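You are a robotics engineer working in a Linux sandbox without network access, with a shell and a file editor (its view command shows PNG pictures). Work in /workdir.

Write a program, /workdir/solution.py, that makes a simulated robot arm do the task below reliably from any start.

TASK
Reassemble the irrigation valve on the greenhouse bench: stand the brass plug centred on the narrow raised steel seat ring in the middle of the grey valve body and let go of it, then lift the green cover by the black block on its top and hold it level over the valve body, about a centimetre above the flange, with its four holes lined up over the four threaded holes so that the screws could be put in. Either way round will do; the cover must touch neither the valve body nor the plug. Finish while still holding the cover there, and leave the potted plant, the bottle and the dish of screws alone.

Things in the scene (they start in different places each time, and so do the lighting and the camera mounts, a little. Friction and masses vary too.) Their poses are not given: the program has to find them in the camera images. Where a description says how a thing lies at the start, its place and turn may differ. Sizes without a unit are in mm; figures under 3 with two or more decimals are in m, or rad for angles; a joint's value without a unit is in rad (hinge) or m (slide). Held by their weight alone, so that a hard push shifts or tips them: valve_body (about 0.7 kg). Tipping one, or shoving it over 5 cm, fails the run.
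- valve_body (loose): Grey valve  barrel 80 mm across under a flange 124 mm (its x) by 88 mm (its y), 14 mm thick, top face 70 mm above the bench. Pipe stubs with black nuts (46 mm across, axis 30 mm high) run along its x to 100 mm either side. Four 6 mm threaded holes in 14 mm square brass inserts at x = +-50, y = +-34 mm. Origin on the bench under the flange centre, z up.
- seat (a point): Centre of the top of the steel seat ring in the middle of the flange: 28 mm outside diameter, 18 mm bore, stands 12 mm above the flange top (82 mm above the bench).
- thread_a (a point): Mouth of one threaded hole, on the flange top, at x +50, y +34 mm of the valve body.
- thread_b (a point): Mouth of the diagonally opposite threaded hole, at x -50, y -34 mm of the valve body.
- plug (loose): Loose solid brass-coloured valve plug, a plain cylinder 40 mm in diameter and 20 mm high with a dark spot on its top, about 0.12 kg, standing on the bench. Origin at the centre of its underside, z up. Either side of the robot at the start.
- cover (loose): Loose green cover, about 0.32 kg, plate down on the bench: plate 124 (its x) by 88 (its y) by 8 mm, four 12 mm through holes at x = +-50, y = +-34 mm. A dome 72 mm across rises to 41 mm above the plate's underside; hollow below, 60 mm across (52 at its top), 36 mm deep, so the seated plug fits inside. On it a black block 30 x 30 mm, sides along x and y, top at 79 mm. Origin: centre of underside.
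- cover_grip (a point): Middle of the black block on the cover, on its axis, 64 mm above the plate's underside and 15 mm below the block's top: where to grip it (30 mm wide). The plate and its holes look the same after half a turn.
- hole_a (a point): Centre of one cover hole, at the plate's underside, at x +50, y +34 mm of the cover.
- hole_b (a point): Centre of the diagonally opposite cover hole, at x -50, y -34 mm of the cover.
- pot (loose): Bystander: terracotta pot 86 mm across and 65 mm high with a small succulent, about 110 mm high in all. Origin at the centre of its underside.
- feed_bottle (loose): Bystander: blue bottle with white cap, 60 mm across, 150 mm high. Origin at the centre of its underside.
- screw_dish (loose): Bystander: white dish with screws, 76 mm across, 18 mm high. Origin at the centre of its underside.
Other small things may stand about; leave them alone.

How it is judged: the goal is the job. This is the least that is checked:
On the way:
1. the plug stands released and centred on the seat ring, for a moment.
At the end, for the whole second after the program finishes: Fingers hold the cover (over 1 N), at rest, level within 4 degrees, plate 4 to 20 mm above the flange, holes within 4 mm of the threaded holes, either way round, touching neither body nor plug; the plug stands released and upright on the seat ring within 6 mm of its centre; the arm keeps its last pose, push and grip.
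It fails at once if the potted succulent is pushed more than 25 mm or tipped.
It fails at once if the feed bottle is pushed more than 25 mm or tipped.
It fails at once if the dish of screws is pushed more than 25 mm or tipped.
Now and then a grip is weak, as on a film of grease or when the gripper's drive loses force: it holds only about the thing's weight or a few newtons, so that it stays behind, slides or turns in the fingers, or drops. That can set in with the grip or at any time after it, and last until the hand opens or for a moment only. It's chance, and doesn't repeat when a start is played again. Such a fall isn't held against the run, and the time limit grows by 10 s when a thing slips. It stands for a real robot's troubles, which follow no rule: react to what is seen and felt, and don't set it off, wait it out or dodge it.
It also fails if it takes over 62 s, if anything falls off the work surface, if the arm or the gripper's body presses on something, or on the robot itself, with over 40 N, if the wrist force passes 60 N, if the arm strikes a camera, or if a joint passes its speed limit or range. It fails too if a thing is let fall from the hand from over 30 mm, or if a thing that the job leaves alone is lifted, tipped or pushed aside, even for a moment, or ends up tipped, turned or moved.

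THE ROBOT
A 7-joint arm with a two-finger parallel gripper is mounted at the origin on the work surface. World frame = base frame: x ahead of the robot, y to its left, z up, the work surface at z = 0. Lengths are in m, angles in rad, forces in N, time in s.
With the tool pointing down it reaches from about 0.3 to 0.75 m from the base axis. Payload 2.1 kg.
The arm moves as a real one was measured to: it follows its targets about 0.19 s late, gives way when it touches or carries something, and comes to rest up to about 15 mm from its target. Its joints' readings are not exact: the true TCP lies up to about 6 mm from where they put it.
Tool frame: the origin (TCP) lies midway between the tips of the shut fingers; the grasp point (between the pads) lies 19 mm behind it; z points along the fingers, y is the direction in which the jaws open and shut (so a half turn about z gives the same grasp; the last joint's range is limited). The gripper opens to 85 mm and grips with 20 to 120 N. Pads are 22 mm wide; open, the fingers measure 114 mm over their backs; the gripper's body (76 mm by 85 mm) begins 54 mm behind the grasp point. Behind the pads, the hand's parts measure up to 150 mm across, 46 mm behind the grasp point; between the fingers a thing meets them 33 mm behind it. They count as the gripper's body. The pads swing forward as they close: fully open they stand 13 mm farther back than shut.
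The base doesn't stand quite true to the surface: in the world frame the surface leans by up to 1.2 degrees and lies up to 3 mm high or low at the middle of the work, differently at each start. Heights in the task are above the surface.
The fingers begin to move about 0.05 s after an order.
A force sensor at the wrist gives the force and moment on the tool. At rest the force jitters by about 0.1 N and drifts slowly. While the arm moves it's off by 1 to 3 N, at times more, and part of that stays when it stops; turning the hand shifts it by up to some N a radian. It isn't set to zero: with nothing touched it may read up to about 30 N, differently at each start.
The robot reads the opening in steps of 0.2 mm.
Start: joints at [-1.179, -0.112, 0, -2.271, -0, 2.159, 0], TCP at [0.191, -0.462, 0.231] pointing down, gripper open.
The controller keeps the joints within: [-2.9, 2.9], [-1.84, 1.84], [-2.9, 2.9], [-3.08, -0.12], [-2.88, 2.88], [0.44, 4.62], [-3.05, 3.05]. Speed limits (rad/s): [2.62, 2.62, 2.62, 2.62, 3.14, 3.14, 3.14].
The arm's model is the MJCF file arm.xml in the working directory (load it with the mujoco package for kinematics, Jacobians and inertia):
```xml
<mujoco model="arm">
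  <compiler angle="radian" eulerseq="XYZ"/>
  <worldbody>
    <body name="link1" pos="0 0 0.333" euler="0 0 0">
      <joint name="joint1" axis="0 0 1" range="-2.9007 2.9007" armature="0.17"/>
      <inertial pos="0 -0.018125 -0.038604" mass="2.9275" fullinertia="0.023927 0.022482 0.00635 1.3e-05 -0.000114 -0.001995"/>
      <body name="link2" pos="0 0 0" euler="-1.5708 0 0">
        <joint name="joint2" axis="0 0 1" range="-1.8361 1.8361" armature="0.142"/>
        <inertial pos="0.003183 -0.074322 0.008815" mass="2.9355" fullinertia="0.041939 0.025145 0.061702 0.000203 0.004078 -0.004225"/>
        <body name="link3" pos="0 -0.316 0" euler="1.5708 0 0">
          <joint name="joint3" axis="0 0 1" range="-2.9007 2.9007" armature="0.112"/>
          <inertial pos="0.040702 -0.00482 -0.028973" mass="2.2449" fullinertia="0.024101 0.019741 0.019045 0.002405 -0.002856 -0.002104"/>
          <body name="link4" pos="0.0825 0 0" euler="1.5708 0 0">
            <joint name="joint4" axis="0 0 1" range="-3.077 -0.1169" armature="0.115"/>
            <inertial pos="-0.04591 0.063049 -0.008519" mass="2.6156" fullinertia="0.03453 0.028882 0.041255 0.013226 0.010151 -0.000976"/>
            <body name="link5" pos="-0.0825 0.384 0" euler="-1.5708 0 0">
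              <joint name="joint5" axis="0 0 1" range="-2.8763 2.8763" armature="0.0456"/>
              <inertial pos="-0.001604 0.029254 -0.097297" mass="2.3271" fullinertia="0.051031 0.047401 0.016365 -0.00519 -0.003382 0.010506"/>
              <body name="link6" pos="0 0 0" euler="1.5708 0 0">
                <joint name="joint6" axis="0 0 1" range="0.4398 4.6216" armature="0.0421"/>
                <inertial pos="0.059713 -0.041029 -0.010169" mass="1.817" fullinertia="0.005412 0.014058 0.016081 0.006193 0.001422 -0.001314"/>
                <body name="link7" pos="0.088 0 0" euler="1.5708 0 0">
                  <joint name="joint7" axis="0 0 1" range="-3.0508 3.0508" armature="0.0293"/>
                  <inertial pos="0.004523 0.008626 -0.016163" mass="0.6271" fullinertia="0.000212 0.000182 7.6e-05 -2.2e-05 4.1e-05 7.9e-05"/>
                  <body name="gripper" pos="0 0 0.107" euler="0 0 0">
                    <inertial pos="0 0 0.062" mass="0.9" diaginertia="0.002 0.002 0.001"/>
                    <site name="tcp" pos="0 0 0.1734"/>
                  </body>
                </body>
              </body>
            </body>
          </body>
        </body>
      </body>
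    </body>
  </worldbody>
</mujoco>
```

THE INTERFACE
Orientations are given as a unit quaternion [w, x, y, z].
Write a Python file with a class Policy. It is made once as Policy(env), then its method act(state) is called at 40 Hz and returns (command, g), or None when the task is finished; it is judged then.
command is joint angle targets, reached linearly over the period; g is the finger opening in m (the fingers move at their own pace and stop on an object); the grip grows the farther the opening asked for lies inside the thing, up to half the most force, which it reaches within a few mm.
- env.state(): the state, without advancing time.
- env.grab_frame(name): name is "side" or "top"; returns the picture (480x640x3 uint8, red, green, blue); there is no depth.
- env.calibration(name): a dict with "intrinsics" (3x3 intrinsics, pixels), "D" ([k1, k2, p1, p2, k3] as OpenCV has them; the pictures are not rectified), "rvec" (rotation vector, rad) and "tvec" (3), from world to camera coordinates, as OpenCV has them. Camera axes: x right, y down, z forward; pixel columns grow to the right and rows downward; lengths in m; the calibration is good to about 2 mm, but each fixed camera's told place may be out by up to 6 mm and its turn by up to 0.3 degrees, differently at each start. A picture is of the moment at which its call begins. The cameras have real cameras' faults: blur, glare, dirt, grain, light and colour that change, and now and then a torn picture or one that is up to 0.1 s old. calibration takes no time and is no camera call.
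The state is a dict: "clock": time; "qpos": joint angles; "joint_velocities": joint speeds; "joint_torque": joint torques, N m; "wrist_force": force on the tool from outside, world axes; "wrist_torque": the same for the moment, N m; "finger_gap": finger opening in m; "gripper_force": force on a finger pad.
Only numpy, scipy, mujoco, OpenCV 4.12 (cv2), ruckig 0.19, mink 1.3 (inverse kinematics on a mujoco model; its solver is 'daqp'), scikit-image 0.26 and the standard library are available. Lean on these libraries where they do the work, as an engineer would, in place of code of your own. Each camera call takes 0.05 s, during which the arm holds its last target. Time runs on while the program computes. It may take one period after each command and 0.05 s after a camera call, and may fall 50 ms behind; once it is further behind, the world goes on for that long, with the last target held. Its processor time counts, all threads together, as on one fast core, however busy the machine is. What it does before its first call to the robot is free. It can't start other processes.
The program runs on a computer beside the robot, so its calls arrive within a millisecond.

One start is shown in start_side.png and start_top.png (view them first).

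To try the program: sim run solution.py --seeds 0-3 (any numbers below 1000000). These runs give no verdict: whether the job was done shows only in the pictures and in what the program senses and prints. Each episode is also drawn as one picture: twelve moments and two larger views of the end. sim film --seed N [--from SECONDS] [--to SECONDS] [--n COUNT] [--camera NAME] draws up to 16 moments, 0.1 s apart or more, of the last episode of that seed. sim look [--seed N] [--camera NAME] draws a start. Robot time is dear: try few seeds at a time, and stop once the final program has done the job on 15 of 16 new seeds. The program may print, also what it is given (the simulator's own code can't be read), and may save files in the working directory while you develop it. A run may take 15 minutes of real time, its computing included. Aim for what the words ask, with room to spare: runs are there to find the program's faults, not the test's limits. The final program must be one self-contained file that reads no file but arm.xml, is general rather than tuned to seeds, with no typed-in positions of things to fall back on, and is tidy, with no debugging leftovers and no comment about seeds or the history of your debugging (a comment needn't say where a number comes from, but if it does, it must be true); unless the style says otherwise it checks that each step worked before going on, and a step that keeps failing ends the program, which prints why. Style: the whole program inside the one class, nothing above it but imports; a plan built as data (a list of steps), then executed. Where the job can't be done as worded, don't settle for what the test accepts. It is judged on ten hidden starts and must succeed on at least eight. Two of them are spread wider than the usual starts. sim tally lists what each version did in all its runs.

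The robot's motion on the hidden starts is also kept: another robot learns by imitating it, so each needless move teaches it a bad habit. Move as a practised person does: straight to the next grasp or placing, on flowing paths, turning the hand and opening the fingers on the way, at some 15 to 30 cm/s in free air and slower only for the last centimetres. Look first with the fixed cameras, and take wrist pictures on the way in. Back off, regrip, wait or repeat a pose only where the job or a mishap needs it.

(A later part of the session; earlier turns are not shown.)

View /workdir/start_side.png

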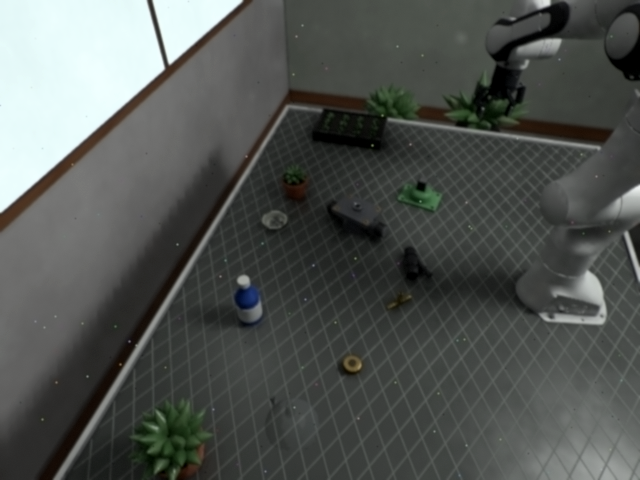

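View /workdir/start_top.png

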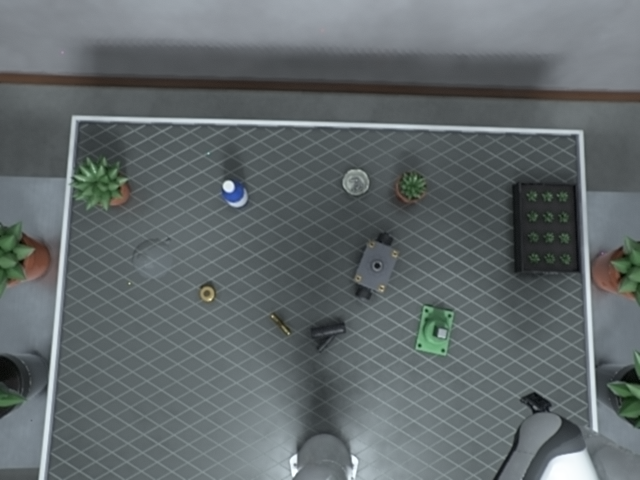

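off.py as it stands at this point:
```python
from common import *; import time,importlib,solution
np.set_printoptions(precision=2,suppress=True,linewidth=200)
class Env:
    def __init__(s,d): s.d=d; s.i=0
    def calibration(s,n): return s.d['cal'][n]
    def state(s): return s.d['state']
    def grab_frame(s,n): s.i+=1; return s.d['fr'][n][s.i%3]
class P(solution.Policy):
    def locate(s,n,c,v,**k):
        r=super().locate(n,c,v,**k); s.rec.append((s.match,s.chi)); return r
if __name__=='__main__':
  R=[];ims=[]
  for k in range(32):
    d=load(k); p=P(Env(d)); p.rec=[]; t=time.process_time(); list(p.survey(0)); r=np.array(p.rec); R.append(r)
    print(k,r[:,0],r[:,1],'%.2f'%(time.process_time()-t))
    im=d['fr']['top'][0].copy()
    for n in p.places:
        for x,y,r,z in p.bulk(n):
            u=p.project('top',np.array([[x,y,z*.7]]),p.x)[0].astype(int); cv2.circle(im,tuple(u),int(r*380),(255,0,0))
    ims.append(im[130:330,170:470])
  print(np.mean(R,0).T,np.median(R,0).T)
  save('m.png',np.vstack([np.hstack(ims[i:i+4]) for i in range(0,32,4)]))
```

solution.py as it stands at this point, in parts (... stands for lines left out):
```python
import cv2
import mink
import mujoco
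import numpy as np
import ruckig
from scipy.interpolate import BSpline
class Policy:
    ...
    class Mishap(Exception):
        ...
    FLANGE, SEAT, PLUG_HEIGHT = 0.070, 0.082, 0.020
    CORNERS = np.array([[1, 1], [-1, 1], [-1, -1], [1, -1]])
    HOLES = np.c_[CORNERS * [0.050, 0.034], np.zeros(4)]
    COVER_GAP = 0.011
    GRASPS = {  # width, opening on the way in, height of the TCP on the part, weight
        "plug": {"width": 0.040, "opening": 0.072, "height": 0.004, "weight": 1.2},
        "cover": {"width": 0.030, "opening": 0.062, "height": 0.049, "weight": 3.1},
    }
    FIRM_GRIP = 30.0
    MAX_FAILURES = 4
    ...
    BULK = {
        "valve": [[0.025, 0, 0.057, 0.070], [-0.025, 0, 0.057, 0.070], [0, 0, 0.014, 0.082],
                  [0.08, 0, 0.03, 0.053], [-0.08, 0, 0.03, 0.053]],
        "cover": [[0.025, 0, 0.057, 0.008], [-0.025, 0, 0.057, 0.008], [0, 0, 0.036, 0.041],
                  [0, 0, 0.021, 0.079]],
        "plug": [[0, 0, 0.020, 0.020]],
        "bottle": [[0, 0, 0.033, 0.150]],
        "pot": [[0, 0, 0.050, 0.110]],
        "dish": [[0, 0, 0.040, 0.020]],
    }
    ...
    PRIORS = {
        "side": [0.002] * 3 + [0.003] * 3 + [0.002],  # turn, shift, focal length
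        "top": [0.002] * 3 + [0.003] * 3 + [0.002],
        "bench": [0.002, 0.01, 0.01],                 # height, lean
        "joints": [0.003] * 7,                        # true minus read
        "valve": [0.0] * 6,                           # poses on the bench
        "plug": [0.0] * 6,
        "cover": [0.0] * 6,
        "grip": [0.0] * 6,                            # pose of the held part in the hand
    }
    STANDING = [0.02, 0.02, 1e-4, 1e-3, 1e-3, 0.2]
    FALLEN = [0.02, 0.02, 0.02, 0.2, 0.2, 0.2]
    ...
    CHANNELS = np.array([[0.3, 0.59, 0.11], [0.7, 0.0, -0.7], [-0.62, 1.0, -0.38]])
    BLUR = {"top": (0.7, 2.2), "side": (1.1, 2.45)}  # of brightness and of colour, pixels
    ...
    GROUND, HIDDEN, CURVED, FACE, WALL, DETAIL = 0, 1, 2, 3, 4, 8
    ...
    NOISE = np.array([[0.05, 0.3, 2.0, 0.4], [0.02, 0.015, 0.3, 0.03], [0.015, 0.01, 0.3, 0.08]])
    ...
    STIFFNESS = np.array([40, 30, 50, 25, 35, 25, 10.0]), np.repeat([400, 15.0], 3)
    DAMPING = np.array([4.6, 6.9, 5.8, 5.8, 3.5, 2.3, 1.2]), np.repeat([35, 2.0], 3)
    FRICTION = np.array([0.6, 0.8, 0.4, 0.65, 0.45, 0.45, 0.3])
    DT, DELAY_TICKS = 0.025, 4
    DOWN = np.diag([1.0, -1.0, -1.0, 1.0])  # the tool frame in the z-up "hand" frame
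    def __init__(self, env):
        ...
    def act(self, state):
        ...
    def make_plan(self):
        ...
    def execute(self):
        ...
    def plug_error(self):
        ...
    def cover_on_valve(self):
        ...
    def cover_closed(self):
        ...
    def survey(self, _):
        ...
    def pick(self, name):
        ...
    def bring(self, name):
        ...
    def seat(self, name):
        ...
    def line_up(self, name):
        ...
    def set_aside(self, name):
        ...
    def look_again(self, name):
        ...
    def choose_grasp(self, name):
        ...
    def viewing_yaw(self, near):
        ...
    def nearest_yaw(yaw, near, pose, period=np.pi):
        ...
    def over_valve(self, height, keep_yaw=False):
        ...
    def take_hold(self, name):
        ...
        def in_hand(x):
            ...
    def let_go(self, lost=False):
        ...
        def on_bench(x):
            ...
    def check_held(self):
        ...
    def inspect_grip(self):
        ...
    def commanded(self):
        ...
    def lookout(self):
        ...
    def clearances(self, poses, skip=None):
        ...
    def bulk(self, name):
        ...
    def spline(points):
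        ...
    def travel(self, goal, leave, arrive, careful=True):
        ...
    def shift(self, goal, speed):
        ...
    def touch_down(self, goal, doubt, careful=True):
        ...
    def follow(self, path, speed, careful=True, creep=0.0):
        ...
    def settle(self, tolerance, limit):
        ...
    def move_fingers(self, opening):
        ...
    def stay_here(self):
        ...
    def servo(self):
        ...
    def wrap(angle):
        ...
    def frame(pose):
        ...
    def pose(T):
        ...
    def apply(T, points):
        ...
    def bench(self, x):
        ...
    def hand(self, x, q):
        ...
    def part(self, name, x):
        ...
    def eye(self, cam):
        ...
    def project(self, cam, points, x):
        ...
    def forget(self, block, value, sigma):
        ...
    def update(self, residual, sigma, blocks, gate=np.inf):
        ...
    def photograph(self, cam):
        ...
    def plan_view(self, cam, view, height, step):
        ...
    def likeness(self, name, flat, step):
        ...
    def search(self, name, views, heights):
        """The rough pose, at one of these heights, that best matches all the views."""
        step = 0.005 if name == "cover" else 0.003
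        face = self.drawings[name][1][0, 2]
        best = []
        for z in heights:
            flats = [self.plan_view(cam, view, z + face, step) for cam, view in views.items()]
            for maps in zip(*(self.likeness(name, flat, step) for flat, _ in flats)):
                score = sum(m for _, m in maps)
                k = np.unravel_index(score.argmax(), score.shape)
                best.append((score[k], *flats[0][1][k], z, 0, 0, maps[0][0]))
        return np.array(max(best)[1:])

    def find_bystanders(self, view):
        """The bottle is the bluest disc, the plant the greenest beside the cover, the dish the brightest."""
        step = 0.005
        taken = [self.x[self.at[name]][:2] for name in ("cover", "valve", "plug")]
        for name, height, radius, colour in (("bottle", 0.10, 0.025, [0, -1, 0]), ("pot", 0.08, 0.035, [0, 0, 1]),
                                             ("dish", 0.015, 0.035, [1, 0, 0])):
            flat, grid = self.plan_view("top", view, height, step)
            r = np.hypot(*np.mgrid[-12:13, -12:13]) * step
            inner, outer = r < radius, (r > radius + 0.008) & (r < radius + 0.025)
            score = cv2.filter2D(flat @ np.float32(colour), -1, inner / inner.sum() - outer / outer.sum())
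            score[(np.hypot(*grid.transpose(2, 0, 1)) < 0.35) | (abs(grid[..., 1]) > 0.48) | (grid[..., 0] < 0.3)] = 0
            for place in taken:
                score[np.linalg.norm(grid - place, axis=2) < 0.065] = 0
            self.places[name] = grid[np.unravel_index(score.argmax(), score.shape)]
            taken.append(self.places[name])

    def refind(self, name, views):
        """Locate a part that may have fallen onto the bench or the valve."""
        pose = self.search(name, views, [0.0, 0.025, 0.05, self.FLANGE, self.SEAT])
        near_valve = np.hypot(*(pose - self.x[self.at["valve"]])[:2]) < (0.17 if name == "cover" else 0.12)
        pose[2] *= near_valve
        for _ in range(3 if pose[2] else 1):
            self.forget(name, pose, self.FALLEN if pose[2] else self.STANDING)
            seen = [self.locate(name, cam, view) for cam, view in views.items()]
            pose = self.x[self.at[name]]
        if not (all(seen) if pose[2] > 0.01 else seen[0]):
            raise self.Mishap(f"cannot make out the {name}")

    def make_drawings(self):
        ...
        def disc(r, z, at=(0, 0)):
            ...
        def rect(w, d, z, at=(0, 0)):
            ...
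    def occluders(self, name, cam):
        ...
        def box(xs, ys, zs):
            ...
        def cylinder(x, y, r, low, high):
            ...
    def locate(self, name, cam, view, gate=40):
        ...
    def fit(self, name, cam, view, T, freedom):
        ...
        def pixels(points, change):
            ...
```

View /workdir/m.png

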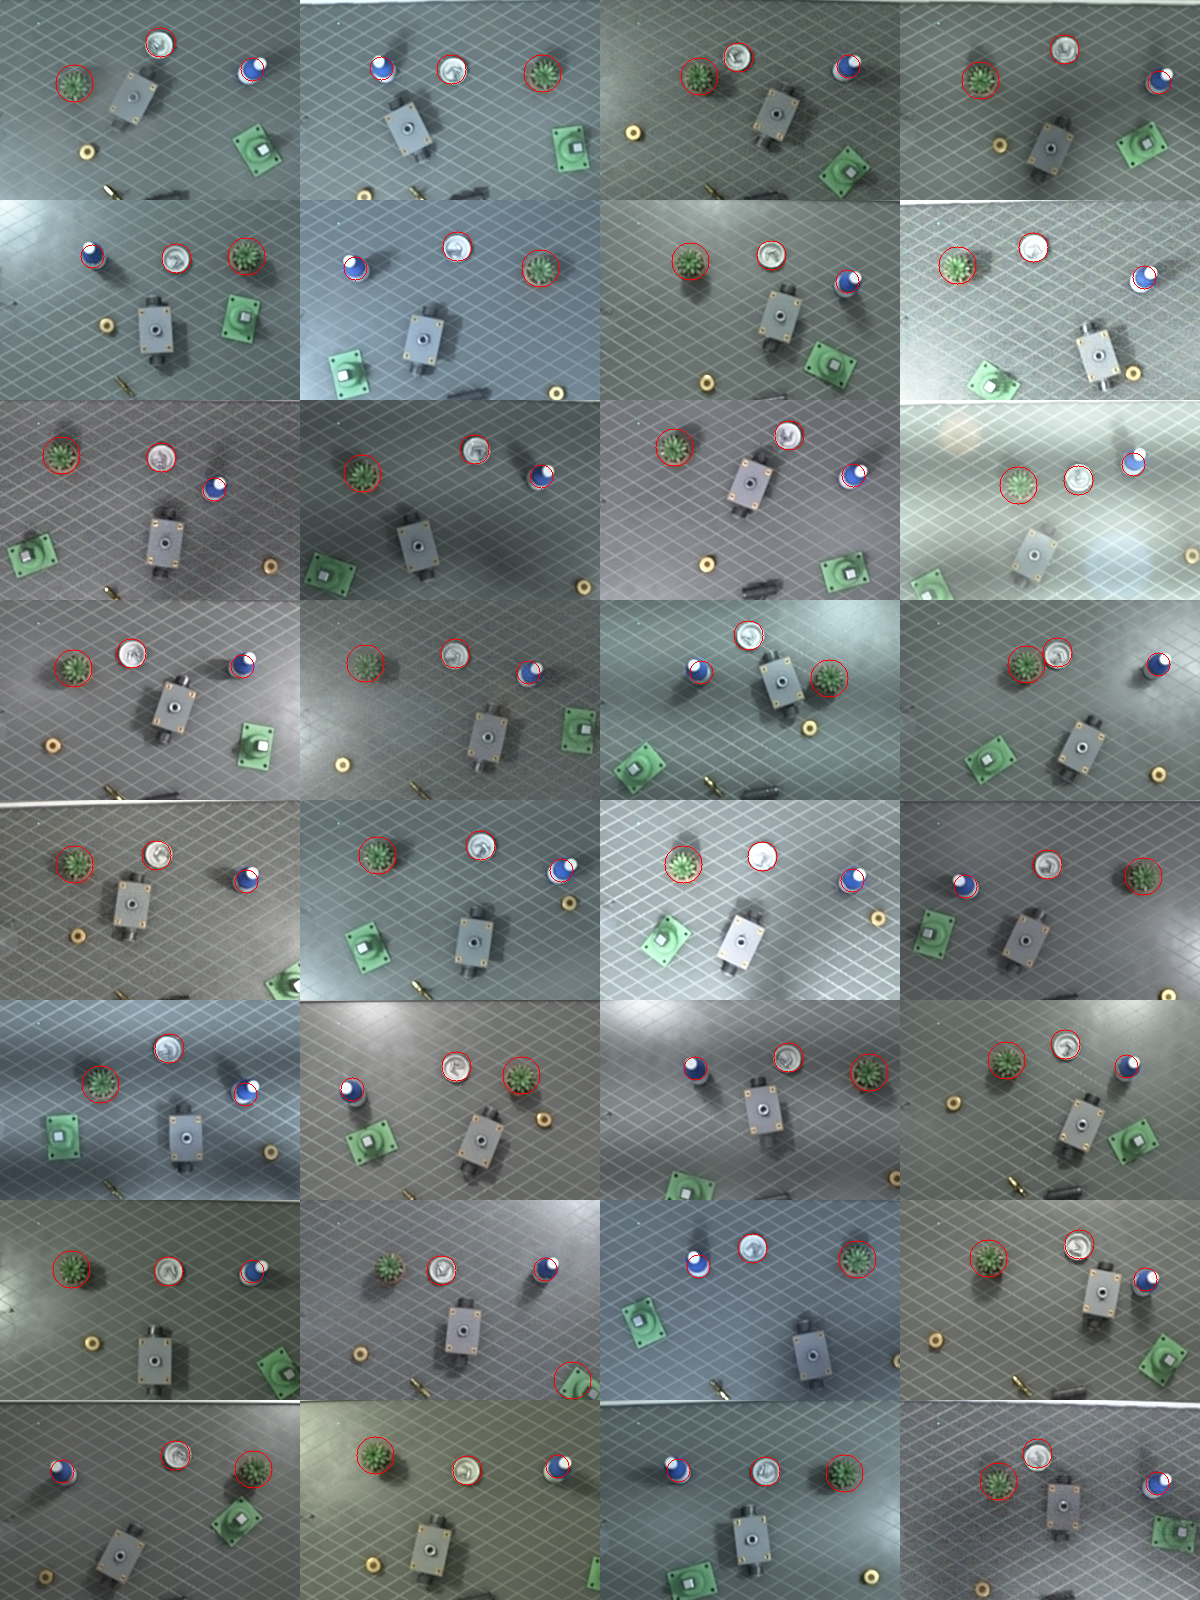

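```bash
cd /workdir; python - <<'E'
s=open('solution.py').read()
a=s.index("        taken = [self.x[self.at[name]][:2]"); b=s.index("    def refind")
s=s[:a]+'''        view = view.copy()
        for name in ("cover", "valve", "plug"):
            points = np.concatenate([p for _, p in self.drawings[name][0]]) * [1.15, 1.15, 1]
            outline = self.project("top", self.apply(self.part(name, self.x), points), self.x)
            cv2.fillConvexPoly(view, cv2.convexHull(outline.round().astype(np.int32)), (1, 0, 0))
        for name, height, radius, colour in (("bottle", 0.10, 0.025, [0, -1, 0]), ("pot", 0.08, 0.035, [0, 0, 1]),
                                             ("dish", 0.015, 0.035, [1, 0, 0])):
            flat, grid = self.plan_view("top", view, height, step)
            r = np.hypot(*np.mgrid[-12:13, -12:13]) * step
            inner, outer = r < radius, (r > radius + 0.008) & (r < radius + 0.025)
            score = cv2.filter2D(flat @ np.float32(colour), -1, inner / inner.sum() - outer / outer.sum())
            score[(grid[..., 0] < 0.3) | (abs(grid[..., 1]) > 0.48)] = 0
            for place in self.places.values():
                score[np.linalg.norm(grid - place, axis=2) < 0.06] = 0
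            self.places[name] = grid[np.unravel_index(score.argmax(), score.shape)]

'''+s[b:]
s=s.replace("        step = 0.005\n        view = view.copy()","        step, view, self.places = 0.005, view.copy(), {}")
open('solution.py','w').write(s)
E
cat > t6.py <<'E'
from off import *
from scipy.optimize import least_squares
class Q(P):
    def fit(s,n,c,v,T,f):
        T2,m=super().fit(n,c,v,T,f); s.u[n,c]=s.project(c,s.apply(T2,s.drawings[n][1]),s.x); return T2,m
def stats(ks=range(32),verbose=True):
  Z=[];E=[];S=[];X=[]
  for k in ks:
    p=Q(Env(load(k)));p.rec=[];p.u={};list(p.survey(0)); z=[];e=[];sh=[]
    x0=p.x*0
    for n in('valve','cover','plug'):
        m=p.drawings[n][1]; c=m.mean(0)
        r=lambda w:np.concatenate([(p.project(cam,p.apply(p.frame([*w,0,0,p.x[p.at[n]][5]]),m),x0)-p.u[n,cam]).mean(0) for cam in('top','side')])
        o=least_squares(r,p.x[p.at[n]][:3]); z.append(o.x[2]*1e3); e.append((o.fun[1]-o.fun[2])*1.35)
        if n!='plug':
          for cam in('top','side'):
            a=p.project(cam,p.apply(p.part(n,p.x),m),p.x); b=p.u[n,cam]; a=a-a.mean(0); b=b-b.mean(0)
            sh.append((np.linalg.lstsq(a,b,rcond=None)[0]-np.eye(2)).ravel()*100)
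    Z.append(z);E.append(e);S.append(sh);X.append([p.x[p.at[n]][1] for n in('valve','cover','plug')])
  Z=np.array(Z);E=np.array(E);S=np.array(S);X=np.array(X)
  print('z',Z.mean(0),Z.std(0),'dz',(Z-Z[:,:1]).mean(0),(Z-Z[:,:1]).std(0))
  print('e',E.mean(0),E.std(0),'de',(E-E[:,:1]).mean(0),(E-E[:,:1]).std(0))
  w=(X[:,0]-X[:,1])/(X[:,2]-X[:,1]); 
  for nm,A in(('z',Z),('e',E)):
    d=A[:,0]-(A[:,1]*(1-w)+A[:,2]*w); print('interp',nm,d.mean(),d.std())
  print('affine % (valve top, side, cover top, side)');print(np.c_[S.mean(0),S.std(0)])
  if verbose: print(np.c_[X,E-E[:,:1],S[:,3]])
if __name__=='__main__': stats()
E
OMP_NUM_THREADS=1 python t6.py
```

```text
z [-1.29 -1.35 -0.96] [6.46 7.58 7.09] dz [ 0.   -0.05  0.34] [0.   3.49 4.14]
e [-0.61 -0.55 -0.48] [2.81 2.83 2.92] de [0.   0.06 0.13] [0.   0.83 0.7 ]
interp z -0.17465655986792544 2.1377032014605066
interp e -0.07174081739947635 0.3491045211384986
affine % (valve top, side, cover top, side)
[[-0.15 -0.02  0.02 -0.16  0.15  0.11  0.13  0.2 ]
 [ 0.04 -0.07 -0.17  0.15  0.28  0.35  0.51  0.87]
 [ 0.04 -0.04 -0.05 -0.19  0.78  0.64  0.52  0.27]
 [-0.02 -0.11  0.03  2.33  0.33  0.98  1.46  1.82]]
[[ 0.08 -0.27  0.21  0.   -1.09  0.38  0.15 -0.55  2.16  6.42]
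 [ 0.16 -0.3   0.29  0.    0.4  -0.55 -0.05 -1.01  0.09  5.5 ]
 [-0.04 -0.24  0.36  0.   -0.29  0.46  0.91 -0.38 -2.27  3.75]
 [ 0.05 -0.21  0.19  0.   -0.64  0.71  0.08 -1.72  0.    4.11]
 [ 0.04 -0.2   0.18  0.   -0.02 -0.21 -0.1   0.69 -0.23  3.69]
 [ 0.11  0.32 -0.26  0.    0.84 -0.73 -0.34 -0.3  -0.05  3.08]
 [-0.02 -0.17  0.17  0.   -0.1   0.81 -0.36  1.63  1.9   3.58]
 [-0.08  0.21 -0.19  0.    0.25 -0.26  0.22 -1.02  0.75  0.76]
 [-0.01  0.37 -0.31  0.   -0.58  1.07 -0.29 -0.79  0.16  1.23]
 [ 0.11  0.36 -0.36  0.    0.02 -0.58 -0.03 -0.32 -0.74  1.63]
 [ 0.03 -0.25  0.15  0.    0.45  0.67  0.73 -1.83 -1.71  0.27]
 [ 0.1   0.39 -0.35  0.   -0.56  0.28  0.14 -0.46 -0.11 -0.13]
 [-0.03 -0.27  0.31  0.   -0.41  1.65 -0.39 -0.31  0.81  0.83]
 [-0.06 -0.33  0.35  0.   -0.2   0.88  0.57 -1.86 -0.72  4.78]
 [-0.05  0.35 -0.13  0.   -0.11 -0.26 -0.13 -0.36  0.24  1.99]
 [-0.03  0.23 -0.25  0.    0.58 -0.11 -0.12 -0.43 -0.35  1.18]
 [ 0.1  -0.35  0.26  0.   -0.5   0.31 -0.11 -0.93 -0.25  3.06]
 [-0.01  0.29 -0.28  0.    0.15  0.05 -0.18  0.24  0.06  1.02]
 [ 0.08  0.3  -0.31  0.   -0.04 -0.61 -0.45  0.18  0.84  3.38]
 [ 0.1   0.37 -0.3   0.   -0.51  0.37 -0.31  0.1   0.04 -0.27]
 [-0.07  0.27 -0.33  0.   -0.39 -0.33  0.02  0.17 -0.19  0.67]
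 [-0.05  0.25 -0.24  0.    1.59  0.59  0.12 -0.38  0.1   0.25]
 [ 0.02  0.22 -0.35  0.   -0.33 -1.13 -0.16 -0.03 -0.04  2.47]
 [-0.05 -0.21  0.32  0.   -0.37  1.78 -0.34  2.98  0.45 -1.6 ]
 [ 0.05 -0.31  0.22  0.   -0.13  0.05 -0.03  0.19  2.15  4.11]
 [ 0.   -0.34  0.3   0.    1.8  -0.62 -0.18  0.48 -3.61  4.17]
 [-0.12  0.36 -0.38  0.    1.37 -0.48  0.17  0.02  0.17  1.64]
 [-0.09 -0.27  0.38  0.   -0.62 -0.46 -0.03  1.34  1.21  3.69]
 [ 0.14 -0.19  0.35  0.    2.65 -0.69  0.46 -0.61 -4.15  3.65]
 [ 0.12 -0.39  0.28  0.   -0.33 -0.14 -0.59  0.36  3.05  0.73]
 [ 0.03  0.21 -0.29  0.    0.37  0.24  0.01 -0.01 -0.46  1.88]
 [-0.01 -0.34  0.21  0.   -1.37  1.06 -0.17  1.38  1.61  2.97]]
```

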